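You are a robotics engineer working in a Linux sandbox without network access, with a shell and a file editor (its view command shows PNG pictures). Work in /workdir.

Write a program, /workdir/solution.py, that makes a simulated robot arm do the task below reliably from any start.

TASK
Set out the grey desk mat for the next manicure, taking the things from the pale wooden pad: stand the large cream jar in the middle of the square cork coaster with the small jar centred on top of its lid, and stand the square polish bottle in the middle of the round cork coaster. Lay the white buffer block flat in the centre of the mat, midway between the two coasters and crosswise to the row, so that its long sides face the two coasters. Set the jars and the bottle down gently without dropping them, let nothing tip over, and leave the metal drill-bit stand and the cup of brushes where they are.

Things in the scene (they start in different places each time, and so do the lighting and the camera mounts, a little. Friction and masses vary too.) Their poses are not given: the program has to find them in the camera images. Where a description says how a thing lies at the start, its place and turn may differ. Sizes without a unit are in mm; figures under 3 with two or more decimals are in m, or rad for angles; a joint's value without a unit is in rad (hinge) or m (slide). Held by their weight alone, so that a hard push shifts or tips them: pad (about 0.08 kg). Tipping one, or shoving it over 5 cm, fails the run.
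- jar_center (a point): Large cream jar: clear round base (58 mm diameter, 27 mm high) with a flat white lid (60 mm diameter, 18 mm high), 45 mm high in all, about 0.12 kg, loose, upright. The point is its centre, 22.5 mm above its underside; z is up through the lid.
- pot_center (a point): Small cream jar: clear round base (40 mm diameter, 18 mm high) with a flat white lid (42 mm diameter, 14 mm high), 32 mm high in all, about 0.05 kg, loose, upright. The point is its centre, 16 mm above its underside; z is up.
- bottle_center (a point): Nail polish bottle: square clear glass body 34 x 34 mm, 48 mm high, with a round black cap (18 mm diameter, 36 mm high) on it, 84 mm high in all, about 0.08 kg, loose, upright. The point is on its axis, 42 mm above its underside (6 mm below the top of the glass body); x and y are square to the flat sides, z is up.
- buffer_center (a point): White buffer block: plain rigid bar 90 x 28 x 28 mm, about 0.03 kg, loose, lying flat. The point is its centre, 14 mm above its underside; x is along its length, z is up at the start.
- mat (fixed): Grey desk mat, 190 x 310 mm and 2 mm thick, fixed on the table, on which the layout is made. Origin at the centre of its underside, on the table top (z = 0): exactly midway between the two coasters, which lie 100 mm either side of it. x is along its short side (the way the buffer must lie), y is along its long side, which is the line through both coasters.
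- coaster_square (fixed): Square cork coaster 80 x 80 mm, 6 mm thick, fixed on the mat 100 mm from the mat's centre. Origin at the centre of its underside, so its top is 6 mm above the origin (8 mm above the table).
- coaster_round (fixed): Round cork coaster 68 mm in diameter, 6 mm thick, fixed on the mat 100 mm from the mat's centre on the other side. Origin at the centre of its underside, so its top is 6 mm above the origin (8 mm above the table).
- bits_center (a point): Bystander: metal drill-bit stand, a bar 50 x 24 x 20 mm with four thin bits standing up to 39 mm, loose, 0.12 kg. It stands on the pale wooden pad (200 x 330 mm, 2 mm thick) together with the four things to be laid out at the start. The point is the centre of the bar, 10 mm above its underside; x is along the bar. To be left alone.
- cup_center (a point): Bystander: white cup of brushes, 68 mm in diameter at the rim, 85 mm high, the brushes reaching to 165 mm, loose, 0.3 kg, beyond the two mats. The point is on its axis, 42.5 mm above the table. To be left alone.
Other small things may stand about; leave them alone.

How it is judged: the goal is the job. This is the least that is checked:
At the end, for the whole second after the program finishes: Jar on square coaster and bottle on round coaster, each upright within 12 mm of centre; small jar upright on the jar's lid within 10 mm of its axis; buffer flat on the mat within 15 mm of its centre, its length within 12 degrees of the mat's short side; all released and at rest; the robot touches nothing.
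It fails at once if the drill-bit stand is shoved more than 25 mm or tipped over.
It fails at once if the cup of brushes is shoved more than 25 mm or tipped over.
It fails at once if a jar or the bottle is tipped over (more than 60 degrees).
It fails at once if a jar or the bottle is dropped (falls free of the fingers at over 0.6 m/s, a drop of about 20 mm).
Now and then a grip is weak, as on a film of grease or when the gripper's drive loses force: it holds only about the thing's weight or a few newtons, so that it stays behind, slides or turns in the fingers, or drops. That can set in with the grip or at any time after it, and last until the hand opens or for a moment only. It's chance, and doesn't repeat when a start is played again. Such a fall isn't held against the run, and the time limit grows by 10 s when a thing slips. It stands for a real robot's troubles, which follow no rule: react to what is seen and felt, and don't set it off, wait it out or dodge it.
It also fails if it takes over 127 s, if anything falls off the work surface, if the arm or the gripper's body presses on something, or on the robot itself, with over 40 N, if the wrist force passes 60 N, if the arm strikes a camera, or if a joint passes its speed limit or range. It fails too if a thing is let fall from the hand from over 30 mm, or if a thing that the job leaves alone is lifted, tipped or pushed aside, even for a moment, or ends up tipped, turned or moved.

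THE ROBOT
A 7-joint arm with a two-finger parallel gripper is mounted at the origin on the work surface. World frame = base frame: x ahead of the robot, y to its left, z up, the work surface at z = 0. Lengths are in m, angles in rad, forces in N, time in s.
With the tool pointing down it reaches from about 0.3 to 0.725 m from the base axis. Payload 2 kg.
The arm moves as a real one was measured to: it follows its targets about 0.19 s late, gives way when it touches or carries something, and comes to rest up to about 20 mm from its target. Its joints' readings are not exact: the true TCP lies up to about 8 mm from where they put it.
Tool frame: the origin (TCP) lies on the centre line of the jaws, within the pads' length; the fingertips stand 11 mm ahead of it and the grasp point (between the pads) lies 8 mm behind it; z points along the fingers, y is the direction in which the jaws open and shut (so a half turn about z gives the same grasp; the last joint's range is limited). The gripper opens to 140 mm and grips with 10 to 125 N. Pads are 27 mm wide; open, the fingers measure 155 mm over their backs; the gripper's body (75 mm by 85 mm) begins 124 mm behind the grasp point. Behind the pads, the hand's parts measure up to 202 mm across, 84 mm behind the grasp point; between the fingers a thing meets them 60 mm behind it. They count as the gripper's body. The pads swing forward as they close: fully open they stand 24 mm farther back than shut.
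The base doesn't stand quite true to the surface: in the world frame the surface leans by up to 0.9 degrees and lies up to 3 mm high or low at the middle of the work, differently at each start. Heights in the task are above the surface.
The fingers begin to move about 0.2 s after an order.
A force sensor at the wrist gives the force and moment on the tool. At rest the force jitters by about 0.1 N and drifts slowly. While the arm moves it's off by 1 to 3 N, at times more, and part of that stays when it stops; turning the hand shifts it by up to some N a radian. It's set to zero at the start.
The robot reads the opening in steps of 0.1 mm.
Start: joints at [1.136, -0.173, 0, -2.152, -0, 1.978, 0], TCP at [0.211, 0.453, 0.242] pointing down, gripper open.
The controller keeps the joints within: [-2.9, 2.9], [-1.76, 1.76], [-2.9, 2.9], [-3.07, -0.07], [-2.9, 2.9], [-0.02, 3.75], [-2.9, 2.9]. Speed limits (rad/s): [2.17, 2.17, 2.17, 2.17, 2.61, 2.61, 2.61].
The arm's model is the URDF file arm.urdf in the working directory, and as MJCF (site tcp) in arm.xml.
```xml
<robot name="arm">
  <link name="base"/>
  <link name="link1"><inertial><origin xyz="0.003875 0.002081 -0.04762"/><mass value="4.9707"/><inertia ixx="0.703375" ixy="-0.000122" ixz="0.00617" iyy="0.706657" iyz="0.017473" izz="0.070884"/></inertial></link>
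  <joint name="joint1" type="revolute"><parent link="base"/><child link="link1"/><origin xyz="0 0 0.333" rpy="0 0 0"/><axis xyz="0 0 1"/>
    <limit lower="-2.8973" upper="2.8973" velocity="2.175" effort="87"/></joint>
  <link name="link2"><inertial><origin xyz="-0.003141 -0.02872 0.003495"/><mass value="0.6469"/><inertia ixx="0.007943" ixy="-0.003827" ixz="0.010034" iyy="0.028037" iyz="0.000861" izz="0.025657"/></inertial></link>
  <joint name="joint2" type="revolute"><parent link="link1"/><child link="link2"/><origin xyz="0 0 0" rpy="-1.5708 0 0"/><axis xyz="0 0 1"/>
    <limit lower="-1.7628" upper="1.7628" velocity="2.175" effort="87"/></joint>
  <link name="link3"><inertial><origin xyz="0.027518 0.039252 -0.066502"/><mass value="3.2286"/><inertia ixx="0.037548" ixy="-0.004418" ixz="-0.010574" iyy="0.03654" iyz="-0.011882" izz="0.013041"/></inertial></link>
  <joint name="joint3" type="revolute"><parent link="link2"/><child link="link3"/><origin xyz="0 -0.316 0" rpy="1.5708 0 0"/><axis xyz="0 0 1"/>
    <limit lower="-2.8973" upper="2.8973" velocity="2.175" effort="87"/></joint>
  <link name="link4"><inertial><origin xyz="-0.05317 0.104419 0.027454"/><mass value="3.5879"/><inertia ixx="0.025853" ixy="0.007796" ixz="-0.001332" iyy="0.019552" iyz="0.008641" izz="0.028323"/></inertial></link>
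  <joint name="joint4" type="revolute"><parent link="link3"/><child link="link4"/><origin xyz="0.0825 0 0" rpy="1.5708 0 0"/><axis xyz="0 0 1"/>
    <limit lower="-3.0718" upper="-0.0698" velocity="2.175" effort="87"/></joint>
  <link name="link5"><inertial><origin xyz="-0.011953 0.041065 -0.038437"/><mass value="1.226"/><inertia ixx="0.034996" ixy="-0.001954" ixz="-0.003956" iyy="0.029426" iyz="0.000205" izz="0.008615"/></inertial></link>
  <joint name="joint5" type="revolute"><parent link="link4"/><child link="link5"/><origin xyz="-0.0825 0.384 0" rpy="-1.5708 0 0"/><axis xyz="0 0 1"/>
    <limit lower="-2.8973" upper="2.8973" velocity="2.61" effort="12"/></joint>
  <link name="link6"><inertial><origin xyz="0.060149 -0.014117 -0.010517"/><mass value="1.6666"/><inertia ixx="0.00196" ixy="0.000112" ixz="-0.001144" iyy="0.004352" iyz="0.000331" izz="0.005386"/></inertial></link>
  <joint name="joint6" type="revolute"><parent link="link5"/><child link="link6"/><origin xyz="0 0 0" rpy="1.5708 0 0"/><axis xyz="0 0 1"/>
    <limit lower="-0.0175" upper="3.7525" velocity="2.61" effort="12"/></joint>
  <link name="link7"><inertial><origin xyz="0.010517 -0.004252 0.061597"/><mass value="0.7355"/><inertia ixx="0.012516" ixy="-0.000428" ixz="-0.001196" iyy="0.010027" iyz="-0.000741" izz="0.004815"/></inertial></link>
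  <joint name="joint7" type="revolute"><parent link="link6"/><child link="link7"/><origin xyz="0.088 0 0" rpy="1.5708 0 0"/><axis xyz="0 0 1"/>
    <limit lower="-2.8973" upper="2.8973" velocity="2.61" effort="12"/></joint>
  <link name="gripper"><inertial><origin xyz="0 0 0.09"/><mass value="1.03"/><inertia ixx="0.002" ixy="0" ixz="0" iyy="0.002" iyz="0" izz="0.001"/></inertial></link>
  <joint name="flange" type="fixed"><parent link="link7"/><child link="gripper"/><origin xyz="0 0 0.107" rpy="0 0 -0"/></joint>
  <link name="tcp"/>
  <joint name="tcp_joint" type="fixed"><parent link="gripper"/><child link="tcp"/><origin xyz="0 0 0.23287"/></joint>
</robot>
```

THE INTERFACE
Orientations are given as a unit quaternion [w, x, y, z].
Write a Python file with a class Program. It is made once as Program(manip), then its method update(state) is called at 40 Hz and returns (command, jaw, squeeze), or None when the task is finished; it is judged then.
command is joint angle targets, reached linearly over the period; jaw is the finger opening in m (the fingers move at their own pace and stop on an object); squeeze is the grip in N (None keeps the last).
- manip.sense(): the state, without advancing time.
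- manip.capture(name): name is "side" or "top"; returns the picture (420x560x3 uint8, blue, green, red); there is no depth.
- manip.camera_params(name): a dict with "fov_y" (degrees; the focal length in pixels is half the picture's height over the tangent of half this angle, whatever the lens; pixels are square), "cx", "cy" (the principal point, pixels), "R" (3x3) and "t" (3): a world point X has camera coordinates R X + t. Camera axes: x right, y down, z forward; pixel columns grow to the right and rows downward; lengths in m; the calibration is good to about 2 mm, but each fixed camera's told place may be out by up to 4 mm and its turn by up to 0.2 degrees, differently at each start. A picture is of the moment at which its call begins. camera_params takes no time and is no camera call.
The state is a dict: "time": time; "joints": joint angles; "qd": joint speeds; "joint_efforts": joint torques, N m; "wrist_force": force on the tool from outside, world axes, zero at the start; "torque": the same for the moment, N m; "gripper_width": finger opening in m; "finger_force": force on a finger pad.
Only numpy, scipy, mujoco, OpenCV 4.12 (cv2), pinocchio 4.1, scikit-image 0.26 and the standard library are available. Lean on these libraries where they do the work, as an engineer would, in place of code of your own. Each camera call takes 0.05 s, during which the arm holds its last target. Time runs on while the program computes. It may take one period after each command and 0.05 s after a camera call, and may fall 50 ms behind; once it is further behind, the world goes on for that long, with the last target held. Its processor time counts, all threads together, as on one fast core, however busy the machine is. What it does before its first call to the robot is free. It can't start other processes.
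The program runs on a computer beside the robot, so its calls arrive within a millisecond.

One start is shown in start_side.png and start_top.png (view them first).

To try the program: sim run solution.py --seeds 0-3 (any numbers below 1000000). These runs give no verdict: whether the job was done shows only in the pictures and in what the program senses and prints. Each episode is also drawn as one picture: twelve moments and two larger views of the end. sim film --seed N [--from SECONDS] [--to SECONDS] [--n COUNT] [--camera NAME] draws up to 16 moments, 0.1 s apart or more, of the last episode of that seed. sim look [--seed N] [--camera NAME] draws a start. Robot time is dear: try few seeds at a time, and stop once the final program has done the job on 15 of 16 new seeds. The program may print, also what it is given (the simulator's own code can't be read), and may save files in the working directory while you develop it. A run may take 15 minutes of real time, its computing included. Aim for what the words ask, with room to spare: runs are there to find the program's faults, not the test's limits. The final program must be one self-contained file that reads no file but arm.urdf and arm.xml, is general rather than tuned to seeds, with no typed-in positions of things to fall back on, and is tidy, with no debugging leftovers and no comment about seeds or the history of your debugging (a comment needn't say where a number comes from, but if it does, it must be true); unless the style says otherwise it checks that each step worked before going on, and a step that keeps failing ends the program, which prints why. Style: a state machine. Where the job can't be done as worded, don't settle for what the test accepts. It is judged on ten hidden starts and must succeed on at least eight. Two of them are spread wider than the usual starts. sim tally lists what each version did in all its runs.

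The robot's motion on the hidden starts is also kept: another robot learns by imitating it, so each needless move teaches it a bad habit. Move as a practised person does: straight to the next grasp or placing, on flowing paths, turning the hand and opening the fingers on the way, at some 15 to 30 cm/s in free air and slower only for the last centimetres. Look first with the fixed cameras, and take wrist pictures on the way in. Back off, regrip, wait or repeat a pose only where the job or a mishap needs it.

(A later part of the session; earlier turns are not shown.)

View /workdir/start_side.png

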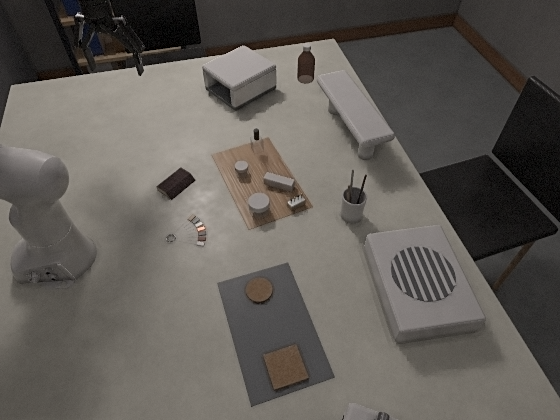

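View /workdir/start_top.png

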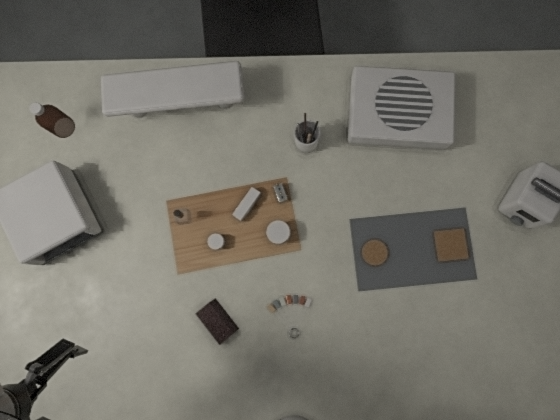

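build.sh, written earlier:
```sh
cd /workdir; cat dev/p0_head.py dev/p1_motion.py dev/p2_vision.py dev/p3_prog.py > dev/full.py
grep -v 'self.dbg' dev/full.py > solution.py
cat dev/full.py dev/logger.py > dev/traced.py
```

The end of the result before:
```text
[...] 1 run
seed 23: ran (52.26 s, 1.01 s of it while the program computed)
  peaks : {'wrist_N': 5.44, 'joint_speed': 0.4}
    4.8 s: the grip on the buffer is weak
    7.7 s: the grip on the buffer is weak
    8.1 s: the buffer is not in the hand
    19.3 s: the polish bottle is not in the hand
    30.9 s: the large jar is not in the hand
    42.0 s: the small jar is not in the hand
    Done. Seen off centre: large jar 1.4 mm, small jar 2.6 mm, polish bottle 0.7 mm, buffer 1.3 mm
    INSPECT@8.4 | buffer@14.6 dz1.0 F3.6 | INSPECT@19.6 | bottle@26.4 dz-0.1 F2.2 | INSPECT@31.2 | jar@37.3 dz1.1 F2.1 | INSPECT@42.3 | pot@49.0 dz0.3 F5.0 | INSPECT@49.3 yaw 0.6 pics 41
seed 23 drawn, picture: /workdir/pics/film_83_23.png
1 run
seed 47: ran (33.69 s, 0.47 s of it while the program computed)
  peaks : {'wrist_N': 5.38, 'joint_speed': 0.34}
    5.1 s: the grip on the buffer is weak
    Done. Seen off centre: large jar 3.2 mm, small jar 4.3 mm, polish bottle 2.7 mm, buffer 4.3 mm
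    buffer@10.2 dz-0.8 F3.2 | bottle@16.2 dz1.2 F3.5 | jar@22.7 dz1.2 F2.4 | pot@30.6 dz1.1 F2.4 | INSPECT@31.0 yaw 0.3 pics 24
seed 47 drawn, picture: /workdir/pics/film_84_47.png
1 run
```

```bash
cd /workdir; cat > dev/rg.py <<'E'
import pickle,numpy as np,sys
np.set_printoptions(precision=1,suppress=True,linewidth=250)
for s in sys.argv[1:]:
    log,_=pickle.load(open(f'data/r{s}.pkl','rb'))
    for i in range(1,len(log)):
        if log[i]['state']=='REGRIP' and log[i-1]['state']!='REGRIP':
            W=log[i-13:i+24]; print(s,log[i]['name'],log[i]['st']['time'])
            print('  ff',np.array([l['st']['finger_force'] for l in W])); print('  w ',np.array([l['st']['gripper_width'] for l in W])*1e3)
E
python dev/rg.py 47 f21 f23 f16 8; python dev/end.py 47; cat solution.py | sed -n '/^class State/,$p'
```

```text
47 buffer 5.125
  ff [ 0.   0.   7.9 30.2 30.2 30.2 30.2 30.2 30.3 30.3 30.5 30.4 22.   8.9  3.6  2.1  1.7  1.5  1.5  1.4  1.4  1.4  1.4  1.4  1.4  1.4  1.5  1.5  1.6  1.6  1.5  1.5  1.5  1.5  1.5  1.4  1.4]
  w  [32.  29.8 27.7 26.7 26.7 26.7 26.7 26.7 26.7 26.7 26.7 26.7 27.1 27.7 27.9 27.9 27.9 27.9 27.9 27.9 27.9 27.9 27.9 27.9 27.9 27.9 27.9 27.9 27.9 27.9 28.  28.  28.  28.  28.  28.  28. ]
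f21 buffer 11.3167
  ff [ 0.   0.   0.1 18.  29.3 29.3 29.5 29.4 29.5 29.4 36.3 36.3 30.1 12.3  4.9  2.1  1.   0.7  0.6  0.6  0.5  0.5  0.5  0.5  0.5  0.5  0.5  0.5  0.5  0.5  0.5  0.5  0.5  0.5  0.5  0.5  0.5]
  w  [34.2 32.  29.8 28.  27.2 27.2 27.2 27.2 27.2 27.2 26.5 26.5 26.8 27.6 27.8 27.9 28.  28.  28.  28.  28.  28.  28.  28.  28.  28.  28.  28.  28.  28.  28.  28.  28.  28.  28.  28.  28. ]
f23 buffer 4.7833
  ff [ 0.   0.   0.   9.  29.9 29.9 29.9 29.9 30.  30.1 30.2 30.3 30.3 14.6  6.6  3.   1.9  1.5  1.4  1.4  1.3  1.3  1.3  1.3  1.3  1.4  1.4  1.3  1.3  1.3  1.3  1.3  1.3  1.3  1.3  1.3  1.3]
  w  [34.2 32.  29.8 27.7 26.6 26.6 26.6 26.6 26.6 26.6 26.6 26.6 26.6 27.3 27.7 27.9 27.9 27.9 28.  28.  28.  28.  28.  28.  28.  28.  28.  28.  28.  28.  28.  28.  28.  28.  28.  28.  28. ]
8 pot 12.8583
  ff [ 0.   0.   0.   4.9 29.8 29.6 30.  29.7 29.8 29.8 29.9 30.  30.  15.1  6.5  2.8  2.1  1.7  1.7  1.6  1.6  1.6  1.6  1.6  1.6  1.6  1.6  1.6  1.6  1.6  1.6  1.5  1.5  1.5  1.5  1.5  1.5]
  w  [48.2 46.  43.8 41.6 40.2 40.2 40.2 40.2 40.2 40.2 40.2 40.2 40.2 41.  41.6 41.8 41.8 41.9 41.9 41.9 41.9 41.9 41.9 41.9 41.9 41.9 41.9 41.9 41.9 41.9 41.9 41.9 41.9 41.9 41.9 41.9 41.9]
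47 18 22 dq [ 3.8 -0.3  3.9 -4.3  3.9 -4.7 -0.9] table [-2.5  2.1  0.4]
   jar     hand [2.3 0.7]  top n1 bad0 [ 3.   0.4  9.5 10. ] ptp 0.0  side n0 bad0 
   pot     hand [5.8 1.5]  top n1 bad0 [6.9 1.6 7.8 9.3] ptp 0.0  side n1 bad0 [ 7.4 -0.3  8.1 10. ] ptp 0.0
   bottle  hand [2.1 1. ]  top n2 bad0 [ 2.3  1.5  8.3 10. ] ptp 0.2  side n7 bad0 [2.8 0.2 9.2 7.9] ptp 0.8
   buffer  hand [1.2 1.3]  top n3 bad0 [ 3.8  0.9  8.9 10. ] ptp 0.1  side n7 bad0 [ 4.6 -0.5  8.8  9.8] ptp 0.2
class State(Enum):
    LOOK = auto()       # find everything before moving
    REACH = auto()      # bring the open hand round it
    GRIP = auto()
    CARRY = auto()      # take it over and lower it until it touches
    RELEASE = auto()
    REGRIP = auto()     # the grip went weak as the lift began
    RECOVER = auto()    # after a missed or lost grip
    INSPECT = auto()    # lift the hand out of the cameras' way and check everything
    DONE = auto()
    FAILED = auto()


class Program:
    SQUEEZE = 30.0
    JAW_SPEED = 0.09
    JAW_DELAY = 0.2
    REACH_GAP, RELEASE_GAP, PINCH = 0.026, 0.020, 0.012     # opening against a thing's width
    LAST_JOINT_RANGE = 2.6
    LOW_CLUTTER, TALL_CLUTTER = 0.035, 0.12     # allowed for between the sheets, and beyond them
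    KNOCK = 9.0
    VIEW_HEIGHT = 0.17
    TOLERANCE = {"jar": 0.007, "pot": 0.0065, "bottle": 0.008, "buffer": 0.009}
    YAW_TOLERANCE = np.radians(6)
    MOST_TRIES, MOST_DOUBTS = 5, 3

    def __init__(self, manip):
        self.manip = manip
        self.kin = Kinematics()
        self.survey = Survey(self.kin)
        self.servo = Servo(self.kin)
        self.joint_error = Glide(7)
        self.sensed = self.pose = self.q = self.home = self.cameras = None
        self.arc, self.clock, self.pace = None, 0.0, 1.0
        self.jaw = 0.14
        self.touching = self.slipped = False
        self.forces = deque(maxlen=16)
        self.wanted = None          # the camera to use at the start of the next period
        self.last_picture = 0.0
        self.name = None            # the thing being moved
        self.unchecked = {}         # set down but not yet seen there, with a count of doubts
        self.lost = set()           # not where the survey has them
        self.tries = dict.fromkeys(TO_MOVE, 0)
        self.state, self.steps = State.LOOK, self.look()

    def update(self, state):
        if self.wanted:
            self.observe(self.take(self.wanted))
            self.wanted, state = None, self.manip.sense()
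        self.sensed = state
        self.forces.append(state["wrist_force"][2])
        while True:
            try:
                next(self.steps)
                break
            except StopIteration as ended:
                self.state = ended.value
            if self.state in (State.DONE, State.FAILED):
                return None
            self.steps = getattr(self, self.state.name.lower())()
        self.q = self.kin.solve(turn(self.pose[3]), self.pose[:3], self.q)
        readings = self.q - self.joint_error(self.survey.joint_error())
        targets = self.servo.command(readings, self.sensed, learn=not self.touching,
                                     held_for=CAMERA_TIME if self.wanted else 0.0)
        return targets, float(self.jaw), self.SQUEEZE

    # States: each yields once a period and returns the next state.

    def look(self):
        self.q = np.array(self.sensed["joints"])
        self.pose = self.home = self.hand_pose()
        for _ in range(3):
            self.cameras = self.both_pictures()
            self.survey = Survey(self.kin)
            missing = self.survey.find_scene(self.cameras)
            self.sensed = self.manip.sense()
            yield
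            if missing is None:
                return self.choose()
        return self.fail(f"cannot find the {missing}")

    def reach(self):
        name, thing, survey = self.name, THINGS[self.name], self.survey
        opening = thing.grip_width + self.REACH_GAP
        yaw = self.best_yaw(survey.place(name), survey.base[name], opening)

        def goal():
            return self.grip_pose(survey.place(name), survey.base[name], yaw)

        rise = self.way_out()
        out_z = self.pose[2] + rise
        arc = self.plan(goal(), rise, thing.height - thing.grip_height + 0.006, hand_posts(opening))
        looks = [(1.05, "top"), (0.8, "side")]
        if sum(self.tries.values()) == 1:
            looks.insert(0, (1.35, "side"))
        for left in self.follow(goal):
            if left < self.JAW_DELAY:
                self.move_jaw(thing.grip_width - self.PINCH)
            elif self.pose[2] >= out_z - 0.002:
                self.jaw = opening
            if looks and left < looks[0][0]:
                self.wanted = looks.pop(0)[1]
            elif 0.45 < left < arc.arrival - 0.3:
                self.check_in_passing()
            if 0.3 < left < 0.45 and self.in_doubt():
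                yield from self.brake()
                return State.INSPECT
            if left < 0.6 and self.push() > self.KNOCK:
                print(f"{self.sensed['time']:.1f} s: a finger met something by the {thing.label}")
                self.jaw = opening
                yield from self.yield_to_contact()
                self.lost.add(name)
                return State.INSPECT
            yield
        return State.GRIP

    def grip(self):
        thing = THINGS[self.name]
        widths = deque([1.0], maxlen=3)
        for _ in range(int(1.5 / PERIOD)):
            self.move_jaw(thing.grip_width - self.PINCH)
            self.check_in_passing()
            widths.append(self.sensed["gripper_width"])
            if np.ptp(widths) < 0.0004 and self.sensed["finger_force"] > 0.5:
                fits = abs(widths[-1] - thing.grip_width) < self.PINCH / 2
                return State.CARRY if fits else State.RECOVER
            if self.empty():
                break
            yield
        return State.RECOVER

    def carry(self):
        name, thing, survey = self.name, THINGS[self.name], self.survey
        yaw = self.best_yaw(*self.target(name), thing.grip_width + self.RELEASE_GAP)
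        start, gripped_at = self.pose, np.array(self.sensed["joints"])

        def goal():
            """The fingers centre a thing across the jaws, but not along the pads."""
            rotation, position = self.kin.hand(gripped_at + survey.joint_error())
            error = position - self.grip_pose(survey.place(name), survey.base[name], yaw)[:3]
            place, base = self.target(name)
            along = turn(yaw)[:, 0] * (error @ rotation[:, 0])
            return self.grip_pose(place + along, base + error[2], yaw)

        self.plan(goal(), 0.008, 0.018, hand_posts(thing.grip_width, thing), carrying=True)
        looks = [(1.3, "top"), (1.05, "side")]
        self.slipped = False
        for left in self.follow(goal):
            self.move_jaw(thing.grip_width - self.PINCH)
            if self.empty():
                fell_at = self.hand_pose()[[0, 1, 3]]
                yield from self.brake()
                survey.assume(name, fell_at, self.target(name)[1])
                return State.RECOVER
            weak = self.sensed["finger_force"] < 0.6 * self.SQUEEZE
            if weak and not self.slipped:
                print(f"{self.sensed['time']:.1f} s: the grip on the {thing.label} is weak")
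                if np.linalg.norm((self.pose - start)[:3]) < 0.02 and left > 0.6:
                    return State.REGRIP
                self.slipped = True
            if looks and left < looks[0][0]:
                self.wanted = looks.pop(0)[1]
            hand = self.hand_pose() - goal()
            if self.slipped and left < 1.1:
                self.pace = max(self.pace - 0.04, 0.5) if hand[2] > 0.008 else 0.8
            if left < 1.0 and np.hypot(*hand[:2]) < 0.008:
                if self.push() > (1.8 if hand[2] < 0.007 else 4.0):
                    if not self.slipped:
                        survey.note_touch(gripped_at, self.sensed["joints"],
                                          self.target(name)[1] - survey.base[name])
                    break
                if weak and hand[2] < -0.003:   # it is down, but slides before it is felt
                    break
            yield
        return State.RELEASE

    def regrip(self):
        """Take the thing back down the way it came, open the hand and close it again."""
        self.tries[self.name] += 1
        start, pace = self.arc.at(0.0), self.pace
        while self.clock > 0.0 and not (pace < 0 and self.push() > 4.0):
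            yield
            if self.empty():
                return State.RECOVER
            pace = max(pace - 0.2, -0.8)
            self.clock += pace * PERIOD
            self.pose = self.arc.at(self.clock)
        if not (yield from self.let_go()):
            return self.fail("the fingers do not open")
        if self.tries[self.name] > self.MOST_TRIES:
            return self.fail(f"the grip on the {THINGS[self.name].label} keeps failing")
        if np.linalg.norm(self.pose - start) > 0.003:
            self.plan(start, 0.0, 0.0, hand_posts(self.jaw))
            for _ in self.follow(lambda: start):
                yield
        return State.GRIP

    def release(self):
        name = self.name
        if not (yield from self.let_go()):
            return self.fail("the fingers do not open")
        place, base = self.target(name)
        self.survey.assume(name, place, base)
        self.unchecked[name] = int(self.slipped)
        return self.choose()

    def recover(self):
        thing = THINGS[self.name]
        print(f"{self.sensed['time']:.1f} s: the {thing.label} is not in the hand")
        self.jaw = max(self.sensed["gripper_width"], thing.grip_width) + self.RELEASE_GAP
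        for _ in range(int(1.5 * self.JAW_DELAY / PERIOD)):
            yield
        self.lost.add(self.name)
        return State.INSPECT

    def inspect(self):
        survey = self.survey
        for last_look in (False, False, True):
            pose = self.home if last_look else self.viewpoint()
            self.plan(pose, self.way_out(), 0.0, hand_posts(self.jaw))
            for _ in self.follow(lambda: pose):
                yield
            pictures = self.both_pictures()
            self.lost.update(name for name in self.uncovered()
                             if name not in self.lost and not self.confirm(name, pictures))
            if "pot" in self.lost and not self.confirm("jar", pictures):
                self.lost.add("jar")
            self.unchecked.clear()
            balls = survey.robot(pictures[0])
            if last_look or all(p.sees(self.surroundings(), balls).all() for p in pictures):
                for name in TO_MOVE:
                    if name in self.lost and self.search(name, pictures):
                        self.lost.remove(name)
            self.sensed = self.manip.sense()
            if not self.lost:
                if not all(map(self.in_place, TO_MOVE)):
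                    return self.choose()
                print("Done. Seen off centre:", ", ".join(
                    f"{THINGS[name].label} {1000 * self.offset(name)[0]:.1f} mm" for name in TO_MOVE))
                return State.DONE
        return self.fail("cannot find the " + " or the ".join(THINGS[n].label for n in self.lost)
                         + " standing upright")

    def choose(self):
        """Decide what to move next, and return the state that starts on it."""
        to_do = [name for name in TO_MOVE if not self.in_place(name)]
        if not to_do:
            return State.INSPECT
        if "jar" in to_do and "pot" not in to_do:
            to_do.append("pot")
        orders = [order for order in itertools.permutations(to_do)
                  if "jar" not in order or order.index("jar") < order.index("pot")]
        self.name = min(orders, key=self.effort)[0]
        self.tries[self.name] += 1
        if self.tries[self.name] > self.MOST_TRIES:
            return self.fail(f"the {THINGS[self.name].label} is not in its place "
                             f"after {self.MOST_TRIES} tries")
        return State.REACH

    @staticmethod
    def fail(reason):
        print("Stopped:", reason)
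        return State.FAILED

    # Where things go.

    def target(self, name):
        """The place (x, y, yaw) where a thing belongs, and the height of its underside."""
        survey = self.survey
        if name == "pot":
            under = survey.place("jar") if self.in_place("jar") else self.target("jar")[0]
            return under, COASTER_TOP + THINGS["jar"].height
        along, base = {"jar": (COASTER_Y, COASTER_TOP), "bottle": (-COASTER_Y, COASTER_TOP),
                       "buffer": (0.0, SHEET)}[name]
        mat = survey.place("mat")
        return mat + turn(mat[2])[:, 1] * along, base

    def offset(self, name):
        error = self.survey.place(name) - self.target(name)[0]
        return np.hypot(*error[:2]), abs(wrap(error[2], np.pi)) if THINGS[name].length else 0.0

    def in_place(self, name):
        distance, angle = self.offset(name)
        return (self.survey.base.get(name) == self.target(name)[1]
                and distance < self.TOLERANCE[name] and angle < self.YAW_TOLERANCE)

    def effort(self, order):
        """Empty travel for an order of work, plus a price on lifting over tall things."""
        places = {name: (self.survey.place(name)[:2], base)
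                  for name, base in self.survey.base.items() if name in THINGS}
        at, total = self.pose[:2], 0.0
        for name in order:
            (start, _), (goal, base) = places.pop(name), self.target(name)
            way = np.linspace(start, goal[:2], 30)
            total += np.linalg.norm(start - at) + 4 * max(
                (height + THINGS[other].height for other, (xy, height) in places.items()
                 if (name, other) != ("pot", "jar") and np.hypot(*(way - xy).T).min()
                 < THINGS[name].radius + THINGS[other].radius + 2 * Arc.MARGIN), default=0.0)
            at = goal[:2]
            places[name] = at, base
        return total

    def grip_pose(self, place, base, yaw):
        thing = THINGS[self.name]
        z = self.survey.table_z(place[:2]) + base + thing.grip_height
        return np.r_[place[:2], z + fingertip_drop(thing.grip_width), yaw]

    def best_yaw(self, place, base, opening):
        """The hand's yaw at a place: room for the fingers first, then the least turning."""
        if THINGS[self.name].length:
            yaws = self.pose[3] + wrap(place[2] - self.pose[3], np.pi) + np.pi * np.arange(-1, 2)
        else:
            yaws = self.pose[3] + np.radians(np.arange(-180, 181, 10))
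        last_joint = np.abs(yaws - np.arctan2(place[1], place[0]))
        posts, obstacles = hand_posts(opening), self.survey.obstacles(but=self.name)
        posts = posts[posts[:, 1] != 0.0]       # those on the hand's axis do not turn
        gap, places = gaps(posts, place[:2], yaws, obstacles)
        underside = self.grip_pose(place, base, 0.0)[2] - self.survey.table_z(place[:2]) + posts[:, 3]
        level = obstacles[:, 4] + 0.005 > underside[:, None]
        room = np.where(level, gap, 1.0).min(axis=(1, 2), initial=1.0)
        overhang = self.off_sheets(places).max(axis=1)      # unknown things may stand there
        cost = (np.abs(yaws - self.pose[3]) + 150 * np.maximum(0.028 - room, 0)
                + 60 * np.maximum(overhang - 0.005, 0) + np.maximum(last_joint - 1.8, 0)
                + 1e3 * (last_joint > self.LAST_JOINT_RANGE))
        return yaws[cost.argmin()]

    def off_sheets(self, xy):
        return np.minimum(self.survey.outside("mat", xy), self.survey.outside("pad", xy))

    # Moving.

    def plan(self, goal, rise, dip, posts, carrying=False):
        table = self.survey.table_z
        obstacles = self.survey.obstacles(but=self.name if carrying else None)
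        obstacles[:, 3:] += table(obstacles[:, :2])[:, None]
        from_afar = max(self.pose[2], goal[2]) >= self.VIEW_HEIGHT
        clutter = self.TALL_CLUTTER if from_afar else self.LOW_CLUTTER

        def lowest(xy):
            height = np.where(self.off_sheets(xy) > 0.0, clutter, COASTER_TOP)
            return table(xy) + height + Arc.MARGIN - posts[:, 3].min()

        self.arc = Arc(self.pose, goal, rise, dip, posts, obstacles, lowest, touch=carrying)
        self.clock, self.pace, self.touching = 0.0, 1.0, False
        return self.arc

    def way_out(self):
        """How far to rise for the fingertips to clear what stands between or beside them."""
        obstacles = self.survey.obstacles()
        near = np.hypot(*(obstacles[:, :2] - self.pose[:2]).T) < 0.03
        tips = self.pose[2] - fingertip_drop(0.0) - self.survey.table_z(self.pose[:2])
        return max(obstacles[near, 4].max(initial=0.03) + 0.006 - tips, 0.0)

    def follow(self, goal):
        """Advance along the arc, bent to the latest estimate of its goal; yields the time left."""
        shift = Glide(4)
        while True:
            self.pose = self.arc.at(self.clock) + shift(goal() - self.arc.goal)
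            then = self.sensed["time"]
            yield self.arc.arrival - self.clock
            if self.clock >= self.arc.duration:
                return
            self.clock += self.pace * min(self.sensed["time"] - then, 4 * PERIOD)

    def brake(self):
        shift = self.pose - self.arc.at(self.clock)
        for pace in np.linspace(self.pace, 0, 12):
            yield
            self.clock += pace * PERIOD
            self.pose = self.arc.at(self.clock) + shift

    def let_go(self):
        """Stop pressing and open the fingers; returns whether they came free."""
        opening = THINGS[self.name].grip_width + self.RELEASE_GAP
        settling = self.yield_to_contact()
        self.jaw = self.sensed["gripper_width"]
        for _ in range(int(2.0 / PERIOD)):
            next(settling, None)
            self.move_jaw(opening)
            if self.sensed["gripper_width"] > opening - self.RELEASE_GAP / 2:
                self.jaw = opening
                return True
            yield
        return False

    def yield_to_contact(self):
        """Stop pressing: bring the wanted height back to where the hand is."""
        self.touching = True
        start, rise = self.pose, self.hand_pose()[2] - self.pose[2]
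        for u in np.linspace(0.0, 1.0, 12):
            self.pose = start + [0, 0, rise * ease(u), 0]
            yield

    def move_jaw(self, opening):
        step = self.JAW_SPEED * PERIOD
        self.jaw += np.clip(opening - self.jaw, -step, step)

    # Feeling.

    def hand_pose(self):
        rotation, position = self.kin.hand(self.sensed["joints"] + self.survey.joint_error())
        yaw = np.arctan2(rotation[1, 0], rotation[0, 0])
        if self.pose is not None:
            yaw = self.pose[3] + wrap(yaw - self.pose[3], 2 * np.pi)
        return np.r_[position, yaw]

    def push(self):
        """How much the upward force on the hand has just risen."""
        forces = np.array(self.forces)
        return forces[-2:].min() - np.median(forces[:-4])

    def empty(self):
        """Whether the fingers have closed to their order without meeting the thing."""
        return self.sensed["gripper_width"] < THINGS[self.name].grip_width - self.PINCH + 0.002

    # Looking.

    def take(self, camera):
        state, params = self.manip.sense(), self.manip.camera_params(camera)
        picture = Picture(camera, self.manip.capture(camera), params, state)
        self.last_picture = state["time"]
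        return picture

    def both_pictures(self):
        return [self.take("top"), self.take("side")]

    def observe(self, picture):
        """Use a picture taken on the move to correct the hand's place and check the last thing."""
        self.survey.sight_robot(picture)
        balls = self.survey.robot(picture)
        name = next((name for name in reversed(self.unchecked)
                     if self.shows(picture, name, balls)), None)
        if name and self.confirm(name, [picture]):
            del self.unchecked[name]
        elif name:
            self.unchecked[name] += 1
        elif picture.camera == "top" and self.in_place("jar") and not self.in_place("pot"):
            self.confirm("jar", [picture])      # the small jar's target is best seen from above

    def check_in_passing(self):
        """Look at the thing just set down as soon as a camera can see it, taking them in turn."""
        names = [name for name, doubts in self.unchecked.items() if doubts < self.MOST_DOUBTS]
        if names and self.sensed["time"] > self.last_picture + 0.3:
            balls = np.vstack(self.kin.balls(self.sensed["joints"], self.sensed["gripper_width"]))
            for camera in self.cameras[::-1 if self.unchecked[names[-1]] % 2 else 1]:
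                if self.shows(camera, names[-1], balls, share=0.95):
                    self.wanted = camera.camera
                    return

    def in_doubt(self):
        """Whether a proper look is due before the next grip; a stack allows no doubt at all."""
        return (max(self.unchecked.values(), default=0) >= self.MOST_DOUBTS
                or (self.name == "pot" and self.unchecked.get("jar", 0) > 0))

    def shows(self, camera, name, balls, share=0.85):
        """Whether a camera has enough of a thing's top in sight past the robot."""
        mark = THINGS[name].mark
        rotation, origin = self.survey.frame(name)
        rim = mark.rim(mark.high, step=0.01)[0] @ rotation.T + origin
        return camera.sees(rim, balls).mean() >= share

    def uncovered(self):
        """The things to check by sight: under the small jar, the large one's rim is hidden."""
        stacked = self.in_place("pot")
        return [name for name in TO_MOVE if not (name == "jar" and stacked)]

    def confirm(self, name, pictures):
        """Whether a thing is seen where it is thought to be, or within its tolerance."""
        survey = self.survey
        expected, base = survey.place(name), survey.base[name]
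        pictures = [p for p in pictures if self.shows(p, name, survey.robot(p))]
        if not pictures:
            return False
        yaws = expected[2] + np.radians([-12, -6, 0, 6, 12]) if THINGS[name].length else None
        place, score = survey.guess(name, pictures, expected[:2], 0.016, base, yaws)

        def plausible():
            return self.in_place(name) or np.hypot(*(survey.place(name) - expected)[:2]) < 0.004

        return score >= survey.LEAST_LIKENESS and survey.adopt(name, pictures, place, base, plausible)

    def search(self, name, pictures):
        """Find a thing that is not where it should be, on whatever it has come to rest."""
        survey = self.survey
        last_seen = survey.place(name)[:2]
        hidden = {other: survey.base.pop(other) for other in self.lost}
        place, score = survey.guess(name, pictures, last_seen, 0.22, (SHEET + COASTER_TOP) / 2)
        guesses = [(score, place, self.floor_under(place[:2]))]
        if name == "pot" and "jar" in survey.base:
            base = survey.base["jar"] + THINGS["jar"].height
            place, score = survey.guess(name, pictures, survey.place("jar")[:2], 0.03, base)
            guesses.append((score, place, base))
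        survey.base.update(hidden)
        score, place, base = max(guesses, key=lambda guess: guess[0])
        return score >= 1.5 * survey.LEAST_LIKENESS and survey.adopt(name, pictures, place, base)

    def floor_under(self, xy):
        """The height of a thing's underside there; on a coaster's edge it stands in between."""
        to_coaster = min(np.hypot(*(self.target(name)[0][:2] - xy)) for name in ("jar", "bottle"))
        if to_coaster < 0.065:
            return COASTER_TOP if to_coaster < 0.034 else (SHEET + COASTER_TOP) / 2
        return 0.0 if self.off_sheets(xy) > 0.0 else SHEET

    def surroundings(self):
        """Points round the places where things were lost."""
        return np.reshape([np.r_[self.survey.place(name)[:2] + corner, 0.03] for name in self.lost
                           for corner in itertools.product((-0.05, 0.05), repeat=2)], (-1, 3))

    def viewpoint(self):
        """The nearest raised pose that shows what is in doubt to both cameras, the rest to one."""
        spots = self.surroundings()
        needs = {name: all if name in self.unchecked else any
                 for name in self.uncovered() if name not in self.lost}
        steps = np.array(list(itertools.product((0.0, -0.07, -0.14, -0.21), np.arange(-4, 9) * 0.07)))
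        for step in steps[np.argsort(np.hypot(*steps.T))]:
            x, y = self.pose[:2] + step
            if not (0.34 < np.hypot(x, y) < 0.70 and x > 0.2 and abs(y) < 0.42):
                continue
            yaw = self.pose[3] + np.arctan2(y, x) - np.arctan2(self.pose[1], self.pose[0])
            pose = np.array([x, y, max(self.VIEW_HEIGHT, self.pose[2]), yaw])
            q = self.kin.solve(turn(yaw), pose[:3], self.q, steps=6)
            balls = np.vstack(self.kin.balls(q, self.jaw)) + [0, 0, 0, 0.005]
            if (all(camera.sees(spots, balls).all() for camera in self.cameras) and
                    all(need(self.shows(camera, name, balls, 1.0) for camera in self.cameras)
                        for name, need in needs.items())):
                return pose
        return self.home
```

```bash
cd /workdir; cat > dev/bx.py <<'E'
import os,sys,pickle
exec(open('dev/full.py').read()); np.set_printoptions(precision=1,suppress=True,linewidth=200); kin=Kinematics()
for s in sys.argv[1:]:
    log,_=pickle.load(open(f'data/r{s}.pkl','rb'))
    for i in range(1,len(log)):
        if log[i-1]['state']=='CARRY' and log[i]['state']=='RELEASE':
            W=log[i-28:i+16:4]; print(s,log[i]['name'],'x err',np.array([l['hand'][0]-log[i]['pose'][0] for l in W])*1e3)
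            l=log[i-4]; q=kin.solve(turn(log[i-8]['pose'][3]),log[i-8]['pose'][:3],l['st']['joints']); print('      jerr',(l['st']['joints']+l['dq']-q)*1e3,'qd',l['st']['qd']*1e3)
E
python dev/bx.py 47 f21
```

```text
47 buffer x err [1.  1.3 0.9 0.6 0.8 0.9 0.9 1.1 1.5 1.5 1.5]
      jerr [ 0.6  1.1 -1.1  2.5 -1.4 -1.1 -1.7] qd [-0.5 45.6  1.  -9.8  1.2 54.   0.6]
47 bottle x err [2.  1.  1.  0.7 0.6 0.7 0.9 1.2 1.4 1.6 1.6]
      jerr [-0.9  0.4 -0.2  2.2 -0.3 -1.5 -1.6] qd [  1.   52.2   1.1 -11.    0.5  62.5   1.1]
47 jar x err [0.6 0.3 0.6 1.  1.  1.  0.9 0.8 1.  1.2 1.2]
      jerr [-1.4  1.1  0.2  2.7 -0.2 -1.9 -1.4] qd [ -1.1  36.1   2.2 -12.4   0.4  47.3   0.4]
47 pot x err [0.4 0.9 1.  0.5 0.5 0.8 0.9 1.6 1.7 1.9 1.8]
      jerr [-1.3  0.9  0.1  2.9  0.1 -1.9 -1.7] qd [ -0.5  36.4  -0.1 -17.1   0.3  55.   -0.4]
f21 buffer x err [0.4 0.9 0.8 0.7 0.8 0.9 0.7 1.1 1.7 1.8 1.7]
      jerr [-0.9  1.2  0.1  2.6  0.  -1.5 -2.2] qd [  0.3  35.2  -0.6 -14.6  -1.5  50.6   1. ]
f21 jar x err [0.9 0.6 1.1 1.2 0.9 0.8 0.9 1.1 1.3 1.4 1.4]
      jerr [-1.4  0.9  0.4  2.4 -0.3 -1.3 -1.4] qd [ 0.7 35.4  0.8 -3.5 -0.2 40.7  0.6]
f21 bottle x err [0.6 0.6 0.5 0.2 0.3 0.6 0.9 1.2 1.4 1.5 1.5]
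      jerr [-0.5  1.  -0.   2.9 -0.5 -1.6 -1.2] qd [ -0.1  44.5   0.7 -13.5   1.   59.    0.3]
f21 pot x err [-0.7  0.5  0.7  0.5  0.4  0.6  0.8  1.5  1.7  1.9  1.8]
      jerr [-1.   1.2 -0.1  3.1  0.1 -2.3 -1.4] qd [  0.8  25.7   0.6 -17.6   1.   43.2   0.4]
```

```bash
cd /workdir; python - <<'E'
import sys; sys.path.insert(0,'dev'); from sub import sub
sub('dev/p1_motion.py',("0.022, 0.005, 0.012","0.022, 0.005, 0.018"),
('''    """Offsets the joint targets by what the arm's springs need to follow the wanted motion."""
''','''    """Offsets the joint targets by what the arm's springs need to follow the wanted motion.

    The stiffness, damping, friction and delay were identified from the arm's logged torques.
    """
'''),("    UNSTICK, CREEP = 8.0, 0.016\n","    UNSTICK, CREEP = 8.0, 0.016     # friction is cancelled towards the error, above a creep\n"))
sub('dev/p3_prog.py',('''                                          self.target(name)[1] - survey.base[name])
                    break
''','''                                          self.target(name)[1] - survey.base[name])
                    return State.RELEASE
'''),('''before it is felt
                    break
            yield
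        return State.RELEASE
''','''before it is felt
                    return State.RELEASE
            yield
        return self.fail(f"felt nothing to set the {thing.label} down on")
'''),('"pot": 0.0065','"pot": 0.007'),("    KNOCK = 9.0\n","    KNOCK = 9.0         # upward force that means a finger has landed on something\n"),
("        looks = [(1.05, \"top\"), (0.8, \"side\")]\n","        looks = [(1.05, \"top\"), (0.8, \"side\")]      # seconds before arrival\n"),
("        underside = self.grip_pose(place, base, 0.0)[2] - self.survey.table_z(place[:2]) + posts[:, 3]\n        level = obstacles[:, 4] + 0.005 > underside[:, None]\n","        height = self.grip_pose(place, base, 0.0)[2] - self.survey.table_z(place[:2])\n        level = obstacles[:, 4] + 0.005 > height + posts[:, 3, None]\n"),
("        return score >= survey.LEAST_LIKENESS and survey.adopt(name, pictures, place, base, plausible)","        return (score >= survey.LEAST_LIKENESS\n                and survey.adopt(name, pictures, place, base, plausible))"),
("        steps = np.array(list(itertools.product((0.0, -0.07, -0.14, -0.21), np.arange(-4, 9) * 0.07)))","        steps = 0.07 * np.array(list(itertools.product(range(0, -4, -1), range(-4, 9))))"),
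('''                print("Done. Seen off centre:", ", ".join(
                    f"{THINGS[name].label} {1000 * self.offset(name)[0]:.1f} mm" for name in TO_MOVE))''','''                print("Done. Seen off centre:", ", ".join(
                    f"{THINGS[n].label} {1000 * self.offset(n)[0]:.1f} mm" for n in TO_MOVE))'''))
E
sh dev/build.sh; awk 'length>100{print FILENAME": "FNR}' solution.py; grep -n 'dbg\|seed' solution.py; wc -l solution.py; sed -n '1,/^class State/p' solution.py | sed -n '1,225p'; sim run solution.py --seeds 100-107 | sed 's/(forces smoothed.*limit)//' | grep -v printed:
```

```text
solution.py: 221
solution.py: 376
1335 solution.py
"""Set out the manicure mat: jar, small jar, polish bottle and buffer.

Survey   finds the things in the two fixed cameras, and keeps one Kalman estimate of their
         places together with the errors of the cameras, the table and the joint readings.
Servo    makes the soft, lagging arm follow a stream of hand poses.
Arc      is one flowing move: up, over whatever is in the way, and down.
Program  is the state machine that picks, places, checks and recovers.

Lengths are in m, angles in rad. A height is above the table, a z is in the base frame.
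The hand's frame is the tool frame turned z up; its yaw is that of its x axis, and the
jaws move along its y axis.
"""
import itertools
from collections import deque, namedtuple
from dataclasses import dataclass
from enum import Enum, auto

import cv2
import mujoco
import numpy as np
from scipy.ndimage import gaussian_filter1d
from scipy.spatial.transform import Rotation

cv2.setNumThreads(1)

PERIOD = 0.025
CAMERA_TIME = 0.05
UP = np.array([0.0, 0.0, 1.0])


def turn(yaw):
    c, s = np.cos(yaw), np.sin(yaw)
    return np.array([[c, -s, 0.0], [s, c, 0.0], [0.0, 0.0, 1.0]])


def wrap(angle, period):
    return (angle + period / 2) % period - period / 2


def ease(u):
    u = np.clip(u, 0.0, 1.0)
    return u * u * (3 - 2 * u)


# ---------------------------------------------------------------- shapes

class Prism:
    """An upright convex solid whose edges can be matched with a picture."""

    def __init__(self, corners, low, high, dark=False):
        self.corners, self.low, self.high = np.asarray(corners, float), low, high
        self.dark = dark

    @classmethod
    def box(cls, length, width, low, high, y=0.0, dark=False):
        signs = np.array([[1, 1], [-1, 1], [-1, -1], [1, -1]])
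        return cls(signs * [length / 2, width / 2] + [0, y], low, high, dark)

    @classmethod
    def cylinder(cls, diameter, low, high, y=0.0, dark=False):
        """`diameter` may be a pair, along x and y, for an oval."""
        a = np.linspace(0, 2 * np.pi, int(np.clip(np.max(diameter) * 800, 20, 48)), endpoint=False)
        return cls(np.c_[np.cos(a), np.sin(a)] * diameter / 2 + [0, y], low, high, dark)

    def rim(self, height, step=0.004):
        """Points round the solid at a height, their tangents and the side each is on."""
        sides = np.roll(self.corners, -1, axis=0) - self.corners
        lengths = np.linalg.norm(sides, axis=1)
        counts = np.clip(np.round(lengths / step), 1, 20).astype(int)
        side = np.repeat(np.arange(len(sides)), counts)
        along = np.concatenate([(np.arange(n) + 0.5) / n for n in counts])
        points = self.corners[side] + sides[side] * along[:, None]
        tangents = (sides / lengths[:, None])[side]
        return (np.c_[points, np.full(len(side), height)],
                np.c_[tangents, np.zeros(len(side))], side)

    def edges(self, eye):
        """Points and tangents of the edges to look for from a viewpoint above the solid.

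        A light solid is known by the rim of its top. A dark one is known by its outline,
        anticlockwise as seen from the eye, less the top, which may shine.
        """
        if not self.dark or self.high == self.low:
            return self.rim(self.high)[:2]
        sides = np.roll(self.corners, -1, axis=0) - self.corners
        to_eye = eye[:2] - self.corners
        facing = sides[:, 1] * to_eye[:, 0] - sides[:, 0] * to_eye[:, 1] > 0
        points, tangents, side = self.rim(self.low)
        points, tangents = points[facing[side]], tangents[facing[side]]
        heights = np.arange(self.low + 0.002, self.high, 0.004)
        for i in np.flatnonzero(facing != np.roll(facing, 1)):
            points = np.r_[points, np.c_[np.tile(self.corners[i], (len(heights), 1)), heights]]
            tangents = np.r_[tangents, np.tile(-UP if facing[i] else UP, (len(heights), 1))]
        return points, tangents


@dataclass(frozen=True)
class Thing:
    label: str
    mark: Prism             # the part that the cameras look for
    height: float
    radius: float           # of its footprint, or of the discs that cover a bar
    length: float = 0.0     # of a bar
    grip_width: float = 0.0
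    grip_height: float = 0.0    # of the fingertips above its underside

    def spine(self):
        """Centres, along its length, of the discs that cover its footprint."""
        reach = max(self.length / 2 - 0.011, 0.0)
        return np.linspace(-reach, reach, 1 + int(self.length / 0.022))


THINGS = {
    "jar": Thing("large jar", Prism.cylinder(0.060, 0.027, 0.045), 0.045, 0.030,
                 grip_width=0.060, grip_height=0.014),
    "pot": Thing("small jar", Prism.cylinder(0.042, 0.018, 0.032), 0.032, 0.021,
                 grip_width=0.042, grip_height=0.009),
    "bottle": Thing("polish bottle", Prism.cylinder(0.018, 0.048, 0.084, dark=True), 0.084, 0.024,
                    grip_width=0.018, grip_height=0.054),
    "buffer": Thing("buffer", Prism.box(0.090, 0.028, 0.0, 0.028), 0.028, 0.018, length=0.090,
                    grip_width=0.028, grip_height=0.008),
    "bits": Thing("drill-bit stand", Prism.box(0.050, 0.024, 0.0, 0.020), 0.039, 0.017,
                  length=0.050),
    "cup": Thing("cup of brushes", Prism.cylinder(0.064, 0.0, 0.085), 0.165, 0.050),
}
TO_MOVE = ("jar", "pot", "bottle", "buffer")

SHEET = 0.002           # thickness of the mat and of the pad
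COASTER_TOP = 0.008
COASTER_Y = 0.100       # the square coaster lies on the mat's +y side
SHEET_SIZE = {"mat": (0.190, 0.310), "pad": (0.200, 0.330)}
SHEET_MARKS = {
    "pad": [Prism.box(*SHEET_SIZE["pad"], 0.0, SHEET)],
    "mat": [Prism.box(*SHEET_SIZE["mat"], 0.0, SHEET),
            Prism.box(0.080, 0.080, SHEET, COASTER_TOP, y=COASTER_Y),
            Prism.cylinder(0.068, SHEET, COASTER_TOP, y=-COASTER_Y)],
}

FINGER_WIDTH, FINGER_THICKNESS = 0.027, 0.0075
# The dark disc on top of the wrist, as fitted to pictures of the arm.
WRIST_CAP = Prism.cylinder((0.072, 0.069), 0.0, 0.0, dark=True)
WRIST_CAP_OFFSET = np.array([0.0, -0.0024, 0.072])
WRIST_CAP_TILT = 0.225


def fingertip_drop(opening):
    """How far the fingertips stand below the TCP: they swing back as the jaws open."""
    return 0.011 - 0.1 * (0.9988 - np.sqrt(1 - (opening / 0.2 - 0.049) ** 2))


def finger_marks(opening):
    low, y = -fingertip_drop(opening), (opening + FINGER_THICKNESS) / 2
    return [Prism.box(FINGER_WIDTH, FINGER_THICKNESS, low, low + 0.036, y=side * y, dark=True)
            for side in (-1, 1)]


# ---------------------------------------------------------------- arm

class Kinematics:
    FLIP = np.diag([1.0, -1.0, -1.0])

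    def __init__(self):
        self.model = mujoco.MjModel.from_xml_path("arm.xml")
        self.data = mujoco.MjData(self.model)

    def hand(self, q):
        """Rotation and position of the hand's frame."""
        self.data.qpos[:] = q
        mujoco.mj_kinematics(self.model, self.data)
        return self.data.site_xmat[0].reshape(3, 3) @ self.FLIP, self.data.site_xpos[0].copy()

    def wrist_cap(self, q):
        """Rotation and position of the disc on top of the wrist."""
        self.hand(q)
        x, y, z = self.data.body("link6").xmat.reshape(3, 3).T
        frame = np.c_[x, -z, y]
        tilt = Rotation.from_rotvec([0, WRIST_CAP_TILT, 0]).as_matrix()
        return frame @ tilt, self.data.body("link7").xpos + frame @ WRIST_CAP_OFFSET

    def jacobian(self, q):
        self.hand(q)
        mujoco.mj_comPos(self.model, self.data)
        jac = np.zeros((6, 7))
        mujoco.mj_jacSite(self.model, self.data, jac[:3], jac[3:], 0)
        return jac

    def flange_jacobian(self, q):
        jac = self.jacobian(q)
        mujoco.mj_jacBody(self.model, self.data, jac[:3], jac[3:], self.data.body("gripper").id)
        return jac

    def inertia_torque(self, q, qdd):
        self.data.qpos[:] = q
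        mujoco.mj_forward(self.model, self.data)
        torque = np.zeros(7)
        mujoco.mj_mulM(self.model, self.data, torque, qdd)
        return torque

    def solve(self, rotation, position, q, steps=3):
        """Joints near q for a hand pose, with the elbow kept in the upright plane."""
        for _ in range(steps):
            r, p = self.hand(q)
            error = np.r_[position - p, cv2.Rodrigues(rotation @ r.T)[0].ravel(), -q[2]]
            q = q + np.linalg.solve(np.vstack([self.jacobian(q), np.eye(7)[2]]), error)
        return q

    def balls(self, q, opening):
        """Rows (x, y, z, radius) of balls that cover the arm, and of those over the fingers."""
        r, p = self.hand(q)
        shoulder, elbow, wrist, top = (self.data.body(f"link{i}").xpos for i in (2, 4, 6, 7))
        bulge = -0.08 * self.data.body("link6").xmat.reshape(3, 3)[:, 2]
        links = [(shoulder, elbow, 0.085), (elbow, wrist, 0.07), (wrist, top, 0.065),
                 ((elbow + wrist) / 2 + bulge, wrist + bulge, 0.05),
                 (p + r @ [0.0, 0.0, 0.26], p + r @ [0.045, -0.045, 0.26], 0.04),
                 (top + 0.04 * r[:, 2], p + 0.17 * r[:, 2], 0.05)]
        fingers = []
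        for side in (-r[:, 1], r[:, 1]):
            tip = p + side * (opening / 2 + 0.004)
            fingers += [(tip, tip + 0.06 * r[:, 2], 0.014),
                        (tip + 0.07 * r[:, 2], p + 0.14 * r[:, 2] + 0.045 * side, 0.026)]
        return [np.vstack([np.c_[np.linspace(a, b, 6), np.full(6, radius)] for a, b, radius in part])
                for part in (links, fingers)]


class Servo:
seed 100: ran (33.35 s, 0.3 s of it while the program computed)
  peaks : {'wrist_N': 5.03, 'joint_speed': 0.33}
    27.1 s: the grip on the small jar is weak
    Done. Seen off centre: large jar 0.4 mm, small jar 1.3 mm, polish bottle 1.2 mm, buffer 2.7 mm
seed 101: ran (32.16 s, 0.26 s of it while the program computed)
  peaks : {'wrist_N': 4.84, 'joint_speed': 0.4}
    16.8 s: the grip on the polish bottle is weak
    Done. Seen off centre: large jar 4.3 mm, small jar 4.3 mm, polish bottle 2.1 mm, buffer 4.8 mm
seed 102: ran (29.27 s, 0.27 s of it while the program computed)
  peaks : {'wrist_N': 6.98, 'joint_speed': 0.4}
    Done. Seen off centre: large jar 2.3 mm, small jar 2.9 mm, polish bottle 1.8 mm, buffer 0.3 mm
seed 103: ran (29.12 s, 0.25 s of it while the program computed)
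  peaks : {'wrist_N': 4.95, 'joint_speed': 0.64}
    Done. Seen off centre: large jar 2.7 mm, small jar 3.3 mm, polish bottle 3.2 mm, buffer 2.5 mm
seed 104: ran (33.42 s, 0.32 s of it while the program computed)
  peaks : {'wrist_N': 5.38, 'joint_speed': 0.28}
    4.4 s: the grip on the large jar is weak
    12.3 s: the grip on the small jar is weak
    Done. Seen off centre: large jar 1.5 mm, small jar 2.5 mm, polish bottle 2.1 mm, buffer 2.7 mm
seed 105: ran (32.34 s, 0.42 s of it while the program computed)
  peaks : {'wrist_N': 5.51, 'joint_speed': 0.34}
    Done. Seen off centre: large jar 1.5 mm, small jar 2.5 mm, polish bottle 1.8 mm, buffer 2.8 mm
seed 106: ran (32.75 s, 0.33 s of it while the program computed)
  peaks : {'wrist_N': 5.38, 'joint_speed': 0.4}
    22.9 s: the grip on the buffer is weak
    24.4 s: the grip on the buffer is weak
    Done. Seen off centre: large jar 4.0 mm, small jar 5.1 mm, polish bottle 2.2 mm, buffer 3.3 mm
seed 107: ran (34.69 s, 0.37 s of it while the program computed)
  peaks : {'wrist_N': 5.28, 'joint_speed': 0.33}
    5.6 s: the grip on the large jar is weak
    Done. Seen off centre: large jar 2.6 mm, small jar 2.3 mm, polish bottle 2.4 mm, buffer 2.6 mm
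seed 100 drawn, picture: /workdir/pics/film_92_100.png
seed 101 drawn, picture: /workdir/pics/film_92_101.png
seed 102 drawn, picture: /workdir/pics/film_92_102.png
seed 103 drawn, picture: /workdir/pics/film_92_103.png
seed 104 drawn, picture: /workdir/pics/film_92_104.png
seed 105 drawn, picture: /workdir/pics/film_92_105.png
seed 106 drawn, picture: /workdir/pics/film_92_106.png
seed 107 drawn, picture: /workdir/pics/film_92_107.png
8 run
```

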